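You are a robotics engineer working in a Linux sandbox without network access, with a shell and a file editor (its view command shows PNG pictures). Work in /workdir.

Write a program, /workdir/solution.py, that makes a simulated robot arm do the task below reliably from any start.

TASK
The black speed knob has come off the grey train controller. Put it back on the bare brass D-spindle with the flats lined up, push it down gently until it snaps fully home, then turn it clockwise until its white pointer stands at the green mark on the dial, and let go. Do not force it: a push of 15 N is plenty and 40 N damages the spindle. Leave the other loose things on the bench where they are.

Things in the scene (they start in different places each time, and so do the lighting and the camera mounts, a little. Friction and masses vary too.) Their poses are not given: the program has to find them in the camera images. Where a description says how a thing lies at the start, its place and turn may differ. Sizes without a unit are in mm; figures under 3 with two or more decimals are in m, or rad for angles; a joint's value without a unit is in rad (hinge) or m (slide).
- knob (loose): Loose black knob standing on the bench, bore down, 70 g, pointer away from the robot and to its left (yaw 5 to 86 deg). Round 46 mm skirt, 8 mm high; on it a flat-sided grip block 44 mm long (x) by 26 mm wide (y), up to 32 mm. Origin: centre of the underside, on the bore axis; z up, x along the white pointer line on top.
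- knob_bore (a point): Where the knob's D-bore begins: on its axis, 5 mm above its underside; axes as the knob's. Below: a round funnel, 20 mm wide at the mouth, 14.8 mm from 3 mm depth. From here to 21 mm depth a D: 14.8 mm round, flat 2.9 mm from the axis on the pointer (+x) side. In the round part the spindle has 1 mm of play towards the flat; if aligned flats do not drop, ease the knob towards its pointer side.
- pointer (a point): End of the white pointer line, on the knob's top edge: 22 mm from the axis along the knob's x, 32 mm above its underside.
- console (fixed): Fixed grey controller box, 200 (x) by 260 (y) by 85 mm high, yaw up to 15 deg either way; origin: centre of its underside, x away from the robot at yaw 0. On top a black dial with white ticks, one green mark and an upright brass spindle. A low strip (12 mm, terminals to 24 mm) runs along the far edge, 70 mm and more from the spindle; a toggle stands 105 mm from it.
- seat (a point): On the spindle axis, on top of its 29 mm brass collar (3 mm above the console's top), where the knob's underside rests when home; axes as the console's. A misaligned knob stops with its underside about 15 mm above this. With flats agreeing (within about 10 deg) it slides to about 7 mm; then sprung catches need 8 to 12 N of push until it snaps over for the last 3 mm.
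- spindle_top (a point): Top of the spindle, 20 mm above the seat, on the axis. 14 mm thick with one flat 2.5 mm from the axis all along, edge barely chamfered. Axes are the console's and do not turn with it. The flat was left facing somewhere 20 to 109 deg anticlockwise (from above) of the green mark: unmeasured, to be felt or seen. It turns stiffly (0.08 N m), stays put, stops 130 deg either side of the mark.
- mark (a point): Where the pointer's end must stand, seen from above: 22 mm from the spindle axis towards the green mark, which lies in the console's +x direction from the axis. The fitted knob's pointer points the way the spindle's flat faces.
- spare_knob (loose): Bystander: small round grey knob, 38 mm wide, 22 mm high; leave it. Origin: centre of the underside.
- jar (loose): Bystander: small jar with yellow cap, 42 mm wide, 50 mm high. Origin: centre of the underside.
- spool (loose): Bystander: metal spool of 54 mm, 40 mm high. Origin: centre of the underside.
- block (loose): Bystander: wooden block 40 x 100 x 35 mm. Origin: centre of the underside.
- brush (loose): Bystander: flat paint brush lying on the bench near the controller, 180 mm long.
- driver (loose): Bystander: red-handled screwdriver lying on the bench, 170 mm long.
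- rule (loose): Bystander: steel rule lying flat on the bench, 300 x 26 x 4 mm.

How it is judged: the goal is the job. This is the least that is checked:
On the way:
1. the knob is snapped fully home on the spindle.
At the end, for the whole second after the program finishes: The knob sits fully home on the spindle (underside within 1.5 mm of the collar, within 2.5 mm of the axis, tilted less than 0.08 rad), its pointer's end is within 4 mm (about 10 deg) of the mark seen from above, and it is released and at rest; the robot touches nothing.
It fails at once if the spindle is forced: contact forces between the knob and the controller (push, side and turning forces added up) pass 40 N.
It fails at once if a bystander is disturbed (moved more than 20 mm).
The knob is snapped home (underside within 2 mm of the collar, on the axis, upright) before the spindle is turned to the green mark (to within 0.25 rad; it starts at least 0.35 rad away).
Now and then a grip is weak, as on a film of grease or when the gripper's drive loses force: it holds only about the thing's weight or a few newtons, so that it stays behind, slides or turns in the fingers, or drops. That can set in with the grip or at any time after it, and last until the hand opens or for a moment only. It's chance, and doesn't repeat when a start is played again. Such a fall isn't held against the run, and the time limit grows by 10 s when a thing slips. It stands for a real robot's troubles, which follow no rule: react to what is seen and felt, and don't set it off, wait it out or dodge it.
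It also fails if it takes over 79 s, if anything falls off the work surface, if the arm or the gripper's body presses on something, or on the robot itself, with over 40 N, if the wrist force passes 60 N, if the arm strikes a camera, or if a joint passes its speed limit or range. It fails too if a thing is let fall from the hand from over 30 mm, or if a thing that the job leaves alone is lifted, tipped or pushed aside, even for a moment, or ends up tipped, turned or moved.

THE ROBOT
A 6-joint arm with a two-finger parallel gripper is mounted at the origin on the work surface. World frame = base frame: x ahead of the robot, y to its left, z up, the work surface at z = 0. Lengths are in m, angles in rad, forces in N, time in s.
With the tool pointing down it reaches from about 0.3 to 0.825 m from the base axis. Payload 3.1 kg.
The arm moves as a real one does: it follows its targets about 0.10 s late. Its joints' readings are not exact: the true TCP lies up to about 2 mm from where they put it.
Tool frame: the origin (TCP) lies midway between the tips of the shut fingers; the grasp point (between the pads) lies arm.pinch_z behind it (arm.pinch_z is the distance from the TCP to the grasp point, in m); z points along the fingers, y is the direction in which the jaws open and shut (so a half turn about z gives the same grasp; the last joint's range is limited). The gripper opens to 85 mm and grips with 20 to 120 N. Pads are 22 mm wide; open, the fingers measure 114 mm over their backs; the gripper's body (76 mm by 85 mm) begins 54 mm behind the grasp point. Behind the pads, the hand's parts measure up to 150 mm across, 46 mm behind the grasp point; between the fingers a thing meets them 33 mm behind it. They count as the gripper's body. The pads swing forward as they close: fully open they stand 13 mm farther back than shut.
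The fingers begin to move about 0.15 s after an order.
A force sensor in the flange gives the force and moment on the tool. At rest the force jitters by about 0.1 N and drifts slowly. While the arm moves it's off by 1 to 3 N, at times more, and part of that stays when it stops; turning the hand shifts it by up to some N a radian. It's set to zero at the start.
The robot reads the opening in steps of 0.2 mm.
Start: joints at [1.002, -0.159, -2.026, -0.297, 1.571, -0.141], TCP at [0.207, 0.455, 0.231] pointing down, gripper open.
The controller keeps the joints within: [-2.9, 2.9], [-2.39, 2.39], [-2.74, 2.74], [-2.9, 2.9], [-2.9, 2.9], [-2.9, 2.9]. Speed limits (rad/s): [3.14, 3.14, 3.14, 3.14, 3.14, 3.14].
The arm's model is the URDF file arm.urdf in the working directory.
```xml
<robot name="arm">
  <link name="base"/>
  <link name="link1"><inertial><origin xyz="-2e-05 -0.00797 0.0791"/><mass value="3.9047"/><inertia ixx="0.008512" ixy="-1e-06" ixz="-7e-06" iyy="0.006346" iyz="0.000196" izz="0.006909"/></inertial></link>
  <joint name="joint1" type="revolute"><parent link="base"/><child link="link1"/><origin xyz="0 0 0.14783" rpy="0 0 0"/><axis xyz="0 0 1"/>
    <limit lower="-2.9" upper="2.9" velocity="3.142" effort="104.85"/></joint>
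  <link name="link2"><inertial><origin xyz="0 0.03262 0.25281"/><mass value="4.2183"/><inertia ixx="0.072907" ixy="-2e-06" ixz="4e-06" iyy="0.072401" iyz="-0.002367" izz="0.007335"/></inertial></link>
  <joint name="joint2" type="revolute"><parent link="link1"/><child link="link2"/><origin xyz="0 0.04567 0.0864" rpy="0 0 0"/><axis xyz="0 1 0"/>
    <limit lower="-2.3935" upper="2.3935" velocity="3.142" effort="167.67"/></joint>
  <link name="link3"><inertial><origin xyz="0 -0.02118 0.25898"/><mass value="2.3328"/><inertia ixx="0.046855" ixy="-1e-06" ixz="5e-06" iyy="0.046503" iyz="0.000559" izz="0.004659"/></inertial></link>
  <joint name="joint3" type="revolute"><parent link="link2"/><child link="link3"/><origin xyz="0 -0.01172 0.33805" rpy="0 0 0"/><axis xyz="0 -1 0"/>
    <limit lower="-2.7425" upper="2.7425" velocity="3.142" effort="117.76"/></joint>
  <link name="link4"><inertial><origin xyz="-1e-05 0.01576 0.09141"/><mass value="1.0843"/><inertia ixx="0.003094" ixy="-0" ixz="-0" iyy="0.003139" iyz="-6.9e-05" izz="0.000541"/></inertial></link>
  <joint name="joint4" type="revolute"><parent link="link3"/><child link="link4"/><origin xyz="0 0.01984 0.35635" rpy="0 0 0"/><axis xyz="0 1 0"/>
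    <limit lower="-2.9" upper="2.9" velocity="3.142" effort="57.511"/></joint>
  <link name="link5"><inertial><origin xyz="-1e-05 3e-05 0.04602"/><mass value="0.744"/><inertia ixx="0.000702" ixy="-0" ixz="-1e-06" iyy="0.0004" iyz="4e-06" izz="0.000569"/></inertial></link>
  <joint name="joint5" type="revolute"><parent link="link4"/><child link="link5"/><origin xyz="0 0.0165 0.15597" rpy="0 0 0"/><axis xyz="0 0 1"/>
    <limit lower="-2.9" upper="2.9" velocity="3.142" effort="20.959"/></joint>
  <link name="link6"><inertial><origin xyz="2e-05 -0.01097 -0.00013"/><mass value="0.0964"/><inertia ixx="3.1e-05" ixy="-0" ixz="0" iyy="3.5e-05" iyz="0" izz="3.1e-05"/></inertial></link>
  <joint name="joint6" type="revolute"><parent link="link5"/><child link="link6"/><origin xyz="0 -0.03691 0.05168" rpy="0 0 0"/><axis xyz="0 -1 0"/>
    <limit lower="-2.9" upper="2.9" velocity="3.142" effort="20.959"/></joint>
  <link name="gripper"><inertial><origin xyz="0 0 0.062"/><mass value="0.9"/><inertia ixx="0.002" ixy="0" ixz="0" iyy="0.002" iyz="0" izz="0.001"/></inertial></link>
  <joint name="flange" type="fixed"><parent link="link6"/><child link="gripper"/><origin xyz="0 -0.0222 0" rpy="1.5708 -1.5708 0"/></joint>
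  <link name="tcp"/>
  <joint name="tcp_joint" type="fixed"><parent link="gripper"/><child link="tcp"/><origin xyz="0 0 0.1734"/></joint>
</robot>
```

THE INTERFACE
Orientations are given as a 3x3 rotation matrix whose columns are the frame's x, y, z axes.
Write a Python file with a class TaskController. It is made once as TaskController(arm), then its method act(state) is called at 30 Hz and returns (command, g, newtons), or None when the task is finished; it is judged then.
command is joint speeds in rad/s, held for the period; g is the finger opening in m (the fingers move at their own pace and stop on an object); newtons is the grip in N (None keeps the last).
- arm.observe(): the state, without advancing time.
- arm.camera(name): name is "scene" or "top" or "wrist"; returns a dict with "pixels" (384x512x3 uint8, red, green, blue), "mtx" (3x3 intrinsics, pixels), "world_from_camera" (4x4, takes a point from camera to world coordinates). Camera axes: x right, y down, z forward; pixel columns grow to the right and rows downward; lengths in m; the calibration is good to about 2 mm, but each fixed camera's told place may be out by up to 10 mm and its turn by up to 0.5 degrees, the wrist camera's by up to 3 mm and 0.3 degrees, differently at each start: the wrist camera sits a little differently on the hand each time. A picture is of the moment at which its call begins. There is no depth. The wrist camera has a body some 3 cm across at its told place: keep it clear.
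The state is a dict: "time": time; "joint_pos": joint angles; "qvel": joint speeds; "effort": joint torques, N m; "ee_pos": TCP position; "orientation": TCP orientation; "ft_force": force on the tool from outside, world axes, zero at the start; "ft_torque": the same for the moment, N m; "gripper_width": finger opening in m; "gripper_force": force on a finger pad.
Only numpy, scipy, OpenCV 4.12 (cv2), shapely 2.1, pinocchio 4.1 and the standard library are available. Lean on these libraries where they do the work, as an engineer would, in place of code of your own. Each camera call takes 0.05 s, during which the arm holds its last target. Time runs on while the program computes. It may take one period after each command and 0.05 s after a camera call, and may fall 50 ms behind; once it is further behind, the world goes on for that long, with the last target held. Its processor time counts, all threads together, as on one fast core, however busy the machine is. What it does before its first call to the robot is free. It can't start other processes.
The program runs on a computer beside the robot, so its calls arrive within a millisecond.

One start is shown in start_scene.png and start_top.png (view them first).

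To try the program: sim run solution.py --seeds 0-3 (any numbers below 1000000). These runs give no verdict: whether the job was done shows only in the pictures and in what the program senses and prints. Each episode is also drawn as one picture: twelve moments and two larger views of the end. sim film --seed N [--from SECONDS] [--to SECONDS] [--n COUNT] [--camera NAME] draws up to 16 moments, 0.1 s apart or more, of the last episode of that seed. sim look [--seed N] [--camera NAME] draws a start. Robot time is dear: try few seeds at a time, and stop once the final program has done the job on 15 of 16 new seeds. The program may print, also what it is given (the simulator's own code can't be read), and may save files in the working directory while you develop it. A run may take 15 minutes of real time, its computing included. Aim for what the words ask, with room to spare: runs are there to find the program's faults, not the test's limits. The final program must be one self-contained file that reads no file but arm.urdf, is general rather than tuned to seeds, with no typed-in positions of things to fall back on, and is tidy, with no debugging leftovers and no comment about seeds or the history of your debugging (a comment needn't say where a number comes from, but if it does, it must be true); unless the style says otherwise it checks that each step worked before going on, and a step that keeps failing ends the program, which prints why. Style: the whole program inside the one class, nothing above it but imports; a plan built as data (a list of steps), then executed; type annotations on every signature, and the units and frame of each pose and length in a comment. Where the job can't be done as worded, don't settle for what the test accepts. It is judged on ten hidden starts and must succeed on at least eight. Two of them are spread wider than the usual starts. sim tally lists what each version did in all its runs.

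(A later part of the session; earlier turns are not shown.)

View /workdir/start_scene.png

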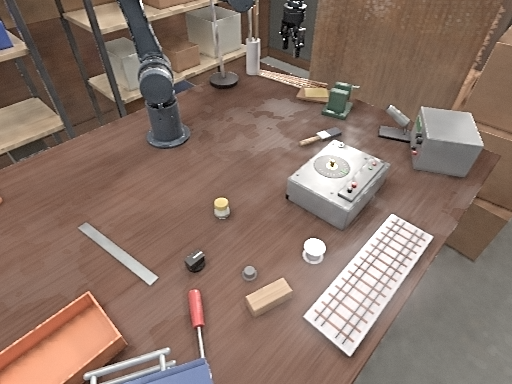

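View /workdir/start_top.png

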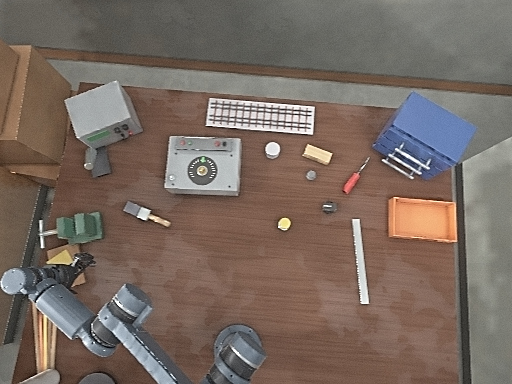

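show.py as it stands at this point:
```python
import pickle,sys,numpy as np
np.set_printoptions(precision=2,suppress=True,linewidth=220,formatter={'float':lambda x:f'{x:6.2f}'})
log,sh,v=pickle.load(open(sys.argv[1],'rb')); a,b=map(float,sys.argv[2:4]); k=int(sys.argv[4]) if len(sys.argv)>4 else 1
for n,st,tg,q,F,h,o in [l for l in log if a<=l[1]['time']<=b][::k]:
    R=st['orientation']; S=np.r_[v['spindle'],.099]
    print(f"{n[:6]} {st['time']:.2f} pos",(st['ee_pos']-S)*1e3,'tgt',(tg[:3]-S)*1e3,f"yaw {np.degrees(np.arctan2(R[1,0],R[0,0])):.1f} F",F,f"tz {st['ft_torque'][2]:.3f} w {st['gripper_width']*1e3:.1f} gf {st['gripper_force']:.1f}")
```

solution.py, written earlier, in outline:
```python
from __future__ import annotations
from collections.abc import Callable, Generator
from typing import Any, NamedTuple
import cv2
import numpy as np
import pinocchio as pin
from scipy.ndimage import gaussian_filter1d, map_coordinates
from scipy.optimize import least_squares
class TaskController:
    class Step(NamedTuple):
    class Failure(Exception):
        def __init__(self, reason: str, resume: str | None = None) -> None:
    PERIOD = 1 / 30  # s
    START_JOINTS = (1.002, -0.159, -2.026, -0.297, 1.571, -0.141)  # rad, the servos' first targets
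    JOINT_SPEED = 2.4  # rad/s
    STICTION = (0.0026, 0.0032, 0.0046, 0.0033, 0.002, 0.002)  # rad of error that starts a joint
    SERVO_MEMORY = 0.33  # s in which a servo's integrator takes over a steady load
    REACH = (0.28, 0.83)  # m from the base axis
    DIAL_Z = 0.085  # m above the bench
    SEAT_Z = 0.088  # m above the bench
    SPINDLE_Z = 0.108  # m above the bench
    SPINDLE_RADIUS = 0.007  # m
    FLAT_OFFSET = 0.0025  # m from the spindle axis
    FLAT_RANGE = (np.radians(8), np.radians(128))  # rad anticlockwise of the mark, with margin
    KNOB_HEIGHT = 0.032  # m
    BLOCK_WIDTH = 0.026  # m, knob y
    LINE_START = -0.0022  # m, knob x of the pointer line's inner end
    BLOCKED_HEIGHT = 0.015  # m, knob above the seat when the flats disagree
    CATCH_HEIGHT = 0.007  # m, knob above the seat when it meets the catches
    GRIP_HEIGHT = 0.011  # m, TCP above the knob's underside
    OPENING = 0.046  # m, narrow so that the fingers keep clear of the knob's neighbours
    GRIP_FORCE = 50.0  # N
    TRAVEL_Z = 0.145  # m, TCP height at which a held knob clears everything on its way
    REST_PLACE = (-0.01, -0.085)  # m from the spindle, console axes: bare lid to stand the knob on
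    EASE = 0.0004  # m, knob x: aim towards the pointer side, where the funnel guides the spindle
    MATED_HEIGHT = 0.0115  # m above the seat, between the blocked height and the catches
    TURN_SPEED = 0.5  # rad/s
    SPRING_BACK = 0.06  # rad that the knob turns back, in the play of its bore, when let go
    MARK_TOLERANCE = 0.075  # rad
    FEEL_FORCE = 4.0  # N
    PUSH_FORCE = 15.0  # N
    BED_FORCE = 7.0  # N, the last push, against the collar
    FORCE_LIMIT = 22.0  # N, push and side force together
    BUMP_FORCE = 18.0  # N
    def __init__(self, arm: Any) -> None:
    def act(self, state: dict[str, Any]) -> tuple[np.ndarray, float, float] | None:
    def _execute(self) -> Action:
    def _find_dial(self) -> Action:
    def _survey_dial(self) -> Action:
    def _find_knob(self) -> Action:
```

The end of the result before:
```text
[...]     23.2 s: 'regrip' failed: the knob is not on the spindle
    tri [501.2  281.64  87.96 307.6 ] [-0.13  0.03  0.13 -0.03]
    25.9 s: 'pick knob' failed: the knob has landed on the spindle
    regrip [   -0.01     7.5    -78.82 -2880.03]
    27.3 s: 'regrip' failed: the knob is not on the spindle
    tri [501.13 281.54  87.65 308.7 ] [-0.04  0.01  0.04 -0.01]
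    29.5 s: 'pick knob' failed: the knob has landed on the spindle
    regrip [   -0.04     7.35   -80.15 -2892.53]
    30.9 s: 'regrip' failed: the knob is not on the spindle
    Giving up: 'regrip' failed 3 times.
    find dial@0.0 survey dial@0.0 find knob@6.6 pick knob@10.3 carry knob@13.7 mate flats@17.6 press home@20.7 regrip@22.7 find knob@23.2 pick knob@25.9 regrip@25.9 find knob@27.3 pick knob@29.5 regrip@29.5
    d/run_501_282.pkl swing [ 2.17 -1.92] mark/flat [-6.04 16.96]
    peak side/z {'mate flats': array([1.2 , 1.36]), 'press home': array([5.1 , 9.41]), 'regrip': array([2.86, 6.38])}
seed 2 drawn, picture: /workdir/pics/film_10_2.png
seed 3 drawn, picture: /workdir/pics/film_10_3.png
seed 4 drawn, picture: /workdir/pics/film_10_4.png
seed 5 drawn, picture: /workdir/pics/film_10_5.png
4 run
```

```bash
cd /workdir; ls d; python show.py d/run_591_139.pkl 21.3 27 3; python - <<'E'
import pickle,numpy as np,cv2
from solution import TaskController as T
im=[]
for f in ['d/run_591_139.pkl','d/run_501_282.pkl','d/run_586_226.pkl']:
    log,sh,v=pickle.load(open(f,'rb'))
    c=T(None); c.camera_fix=v['camera_fix']
    w=[s for s in sh if s[0]=='wrist' and s[2]['time']>22]
    w=[w[0]]+[s for s in w if s[1]=='regrip'][:2]+[s for s in w if s[1]=='find knob'][:2]
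    im.append(np.hstack([c._rectify(c._corrected(s[3]),v['spindle'],.12,.05,.0003) for s in w]))
cv2.imwrite('m.png',(255*(np.vstack(im)[...,::-1]/255)**.7).astype(np.uint8))
E
```

View /workdir/m.png

```text
probe.pkl
run_452_246.pkl
run_501_282.pkl
run_586_226.pkl
run_591_139.pkl
mate f 21.30 pos [  0.01   0.26   7.83] tgt [  0.18   0.36   7.48] yaw 61.2 F [ -0.91   0.33   0.56] tz -0.002 w 24.9 gf 53.7
mate f 21.40 pos [  0.01   0.26   7.21] tgt [  0.18   0.36   6.84] yaw 61.2 F [ -0.85   0.35   0.20] tz -0.007 w 24.9 gf 53.7
press  21.50 pos [  0.13   0.25   6.72] tgt [  0.18   0.36   6.10] yaw 61.2 F [ -0.53   0.59   0.88] tz 0.001 w 24.9 gf 53.8
press  21.60 pos [  0.33   0.26   6.42] tgt [  0.17   0.36   5.30] yaw 61.2 F [ -2.43   0.10   3.87] tz -0.007 w 24.9 gf 54.0
press  21.70 pos [  0.61   0.24   6.13] tgt [  0.12   0.36   4.54] yaw 61.2 F [ -3.07   0.19   6.20] tz -0.010 w 24.9 gf 54.4
press  21.80 pos [  0.67   0.04   5.49] tgt [  0.07   0.37   3.86] yaw 61.2 F [ -3.03   0.45   7.28] tz -0.001 w 24.9 gf 54.5
press  21.90 pos [  0.45  -0.16   4.38] tgt [  0.04   0.38   3.09] yaw 61.2 F [ -0.84   0.65   4.94] tz 0.027 w 24.9 gf 54.3
press  22.00 pos [  0.22  -0.05   3.26] tgt [  0.04   0.38   2.31] yaw 61.2 F [  0.43   1.12   3.44] tz 0.029 w 24.9 gf 54.2
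press  22.10 pos [ -0.25   0.19   1.68] tgt [  0.06   0.40   1.51] yaw 61.2 F [  1.70   1.04   0.84] tz 0.029 w 24.9 gf 53.9
press  22.20 pos [ -0.27   0.22   0.73] tgt [  0.12   0.42   0.82] yaw 61.2 F [  2.71   0.81  -0.22] tz 0.020 w 24.9 gf 53.8
press  22.30 pos [ -0.25   0.22   0.09] tgt [  0.16   0.43   0.15] yaw 61.2 F [  2.22   1.11  -0.21] tz 0.016 w 24.9 gf 53.8
press  22.40 pos [ -0.19   0.24  -0.36] tgt [  0.18   0.44  -0.44] yaw 61.2 F [ -0.66   0.94   2.94] tz 0.006 w 24.9 gf 54.1
press  22.50 pos [  0.13   0.29  -0.37] tgt [  0.17   0.45  -0.89] yaw 61.2 F [ -1.08   0.83   4.07] tz -0.000 w 24.9 gf 54.2
press  22.60 pos [  0.40   0.34  -0.40] tgt [  0.16   0.45  -1.25] yaw 61.2 F [ -1.69   0.55   5.62] tz -0.001 w 24.9 gf 54.4
press  22.70 pos [  0.62   0.37  -0.41] tgt [  0.13   0.46  -1.29] yaw 61.2 F [ -2.64   0.62   7.51] tz 0.011 w 24.9 gf 54.6
press  22.80 pos [  0.66   0.37  -0.41] tgt [  0.09   0.46  -0.88] yaw 61.2 F [ -2.69   0.37   7.64] tz 0.001 w 24.9 gf 54.7
press  22.90 pos [  0.66   0.36  -0.41] tgt [  0.05   0.47  -0.49] yaw 61.2 F [ -2.53   0.60   7.53] tz 0.006 w 24.9 gf 54.7
press  23.00 pos [  0.66   0.37  -0.41] tgt [  0.01   0.48  -0.10] yaw 61.2 F [ -2.31   0.57   7.33] tz 0.003 w 24.9 gf 54.7
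press  23.10 pos [  0.66   0.37  -0.42] tgt [ -0.03   0.49   0.28] yaw 61.2 F [ -2.46   0.46   7.35] tz 0.002 w 24.9 gf 54.7
press  23.20 pos [  0.66   0.37  -0.42] tgt [ -0.07   0.49   0.67] yaw 61.2 F [ -2.36   0.16   7.51] tz 0.001 w 24.9 gf 54.7
press  23.30 pos [  0.66   0.37  -0.41] tgt [ -0.10   0.50   1.06] yaw 61.2 F [ -2.57   0.38   7.43] tz 0.005 w 24.9 gf 54.7
turn t 23.40 pos [  0.66   0.37  -0.41] tgt [ -0.14   0.50   1.45] yaw 61.2 F [ -2.53   0.26   7.35] tz -0.011 w 24.9 gf 54.7
turn t 23.60 pos [  0.62   0.36  -0.42] tgt [ -0.15   0.50   1.84] yaw 61.2 F [ -0.19   0.58   7.33] tz 0.011 w 24.9 gf 54.7
turn t 23.70 pos [  0.58   0.33  -0.42] tgt [ -0.15   0.50   2.22] yaw 60.9 F [  0.23   0.84   7.83] tz 0.016 w 24.9 gf 54.7
turn t 23.80 pos [  0.50   0.28  -0.44] tgt [ -0.15   0.50   2.70] yaw 60.3 F [  0.23   0.02   9.41] tz 0.018 w 24.9 gf 54.8
turn t 23.90 pos [  0.24   0.25  -0.43] tgt [ -0.14   0.50   3.12] yaw 59.2 F [  1.14   0.52   7.32] tz 0.009 w 24.9 gf 54.8
turn t 24.00 pos [  0.04   0.40  -0.41] tgt [ -0.12   0.52   3.43] yaw 57.8 F [  2.39   1.89   6.01] tz 0.028 w 24.9 gf 54.5
turn t 24.10 pos [ -0.08   0.60  -0.38] tgt [ -0.02   0.59   3.69] yaw 56.0 F [  5.29   3.21   4.40] tz 0.056 w 24.9 gf 54.3
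turn t 24.20 pos [ -0.06   0.73  -0.38] tgt [  0.16   0.70   3.82] yaw 54.1 F [  8.19   4.77   2.54] tz 0.090 w 24.9 gf 54.1
turn t 24.30 pos [ -0.05   0.75  -0.37] tgt [  0.42   0.83   3.88] yaw 51.7 F [ 10.15   5.34   2.00] tz 0.097 w 24.9 gf 54.0
turn t 24.40 pos [ -0.03   0.75  -0.36] tgt [  0.72   0.99   3.91] yaw 48.9 F [ 11.89   5.57   1.21] tz 0.103 w 24.9 gf 53.9
turn t 24.50 pos [  0.03   0.73  -0.34] tgt [  1.06   1.14   3.85] yaw 45.9 F [ 12.18   5.81  -0.85] tz 0.105 w 24.9 gf 53.8
turn t 24.60 pos [  0.09   0.72  -0.32] tgt [  1.37   1.30   3.71] yaw 42.6 F [ 11.66   6.03  -2.09] tz 0.089 w 24.9 gf 53.6
turn t 24.70 pos [  0.16   0.70  -0.30] tgt [  1.68   1.45   3.49] yaw 39.2 F [ 11.60   5.91  -2.71] tz 0.091 w 24.9 gf 53.4
turn t 24.80 pos [  0.23   0.68  -0.28] tgt [  2.00   1.59   3.21] yaw 35.5 F [ 11.17   5.03  -4.07] tz 0.091 w 24.9 gf 53.3
turn t 24.90 pos [  0.36   0.67  -0.28] tgt [  2.26   1.71   2.89] yaw 31.8 F [  8.67   4.51  -3.35] tz 0.084 w 24.9 gf 53.3
turn t 25.00 pos [  0.51   0.64  -0.32] tgt [  2.41   1.78   2.78] yaw 27.9 F [  4.47   3.18   0.59] tz 0.068 w 24.9 gf 53.6
turn t 25.10 pos [  0.61   0.61  -0.32] tgt [  2.52   1.84   2.72] yaw 24.0 F [  4.64   2.33   0.51] tz 0.072 w 24.9 gf 53.7
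turn t 25.20 pos [  0.70   0.57  -0.33] tgt [  2.60   1.91   2.70] yaw 20.1 F [  3.70   2.95   0.75] tz 0.069 w 24.9 gf 53.8
turn t 25.30 pos [  0.77   0.52  -0.32] tgt [  2.67   1.97   2.70] yaw 16.2 F [  2.61   2.47   0.49] tz 0.058 w 24.9 gf 53.8
turn t 25.40 pos [  0.79   0.47  -0.33] tgt [  2.75   2.01   2.68] yaw 12.5 F [  3.74   2.38   0.49] tz 0.063 w 24.9 gf 53.8
turn t 25.50 pos [  0.84   0.43  -0.34] tgt [  2.82   2.05   2.66] yaw 8.8 F [  3.35   1.20   0.80] tz 0.068 w 24.9 gf 53.8
turn t 25.60 pos [  0.90   0.38  -0.34] tgt [  2.89   2.07   2.68] yaw 5.2 F [  2.99   1.72   1.62] tz 0.063 w 24.9 gf 53.9
turn t 25.70 pos [  0.91   0.32  -0.34] tgt [  2.98   2.10   2.70] yaw 1.9 F [  4.79   1.17   1.54] tz 0.057 w 24.9 gf 53.9
turn t 25.80 pos [  0.95   0.28  -0.34] tgt [  3.05   2.12   2.74] yaw -1.2 F [  3.40   1.32   1.76] tz 0.055 w 24.9 gf 53.9
turn t 25.90 pos [  0.98   0.23  -0.35] tgt [  3.12   2.14   2.79] yaw -4.1 F [  3.19   0.83   2.58] tz 0.051 w 24.9 gf 53.9
turn t 26.00 pos [  1.01   0.19  -0.35] tgt [  3.16   2.16   2.87] yaw -6.7 F [  1.68   1.43   2.64] tz 0.040 w 24.9 gf 53.9
turn t 26.10 pos [  1.03   0.15  -0.34] tgt [  3.20   2.18   2.92] yaw -8.9 F [  2.26   1.04   2.11] tz 0.046 w 24.9 gf 53.9
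turn t 26.20 pos [  1.04   0.11  -0.35] tgt [  3.24   2.20   2.95] yaw -10.9 F [  1.96   0.73   1.23] tz 0.054 w 24.9 gf 53.9
turn t 26.30 pos [  1.08   0.08  -0.32] tgt [  3.25   2.21   2.93] yaw -12.5 F [  1.09   1.14  -0.11] tz 0.039 w 24.9 gf 53.8
turn t 26.40 pos [  1.18   0.04  -0.33] tgt [  3.20   2.21   2.85] yaw -13.8 F [ -4.07  -0.19   0.69] tz 0.021 w 24.9 gf 53.8
turn t 26.50 pos [  1.17   0.04  -0.32] tgt [  3.13   2.22   2.85] yaw -14.6 F [ -3.23   0.31   0.48] tz 0.029 w 24.9 gf 53.8
turn t 26.60 pos [  1.14   0.04  -0.32] tgt [  3.11   2.22   2.79] yaw -15.0 F [ -1.30   0.21  -0.10] tz 0.033 w 24.9 gf 53.7
turn t 26.70 pos [  1.14   0.02  -0.30] tgt [  3.11   2.22   2.73] yaw -15.1 F [ -1.18   0.29  -0.41] tz 0.030 w 24.9 gf 53.7
regrip 26.90 pos [  1.15   0.02  -0.30] tgt [  3.11   2.22   2.71] yaw -15.1 F [ -2.08   0.11   0.44] tz 0.026 w 24.9 gf 53.8
regrip 27.00 pos [  1.23   0.02  -0.29] tgt [  3.11   2.22   2.71] yaw -15.1 F [ -5.42  -0.48  -0.04] tz 0.014 w 24.9 gf 53.8
```

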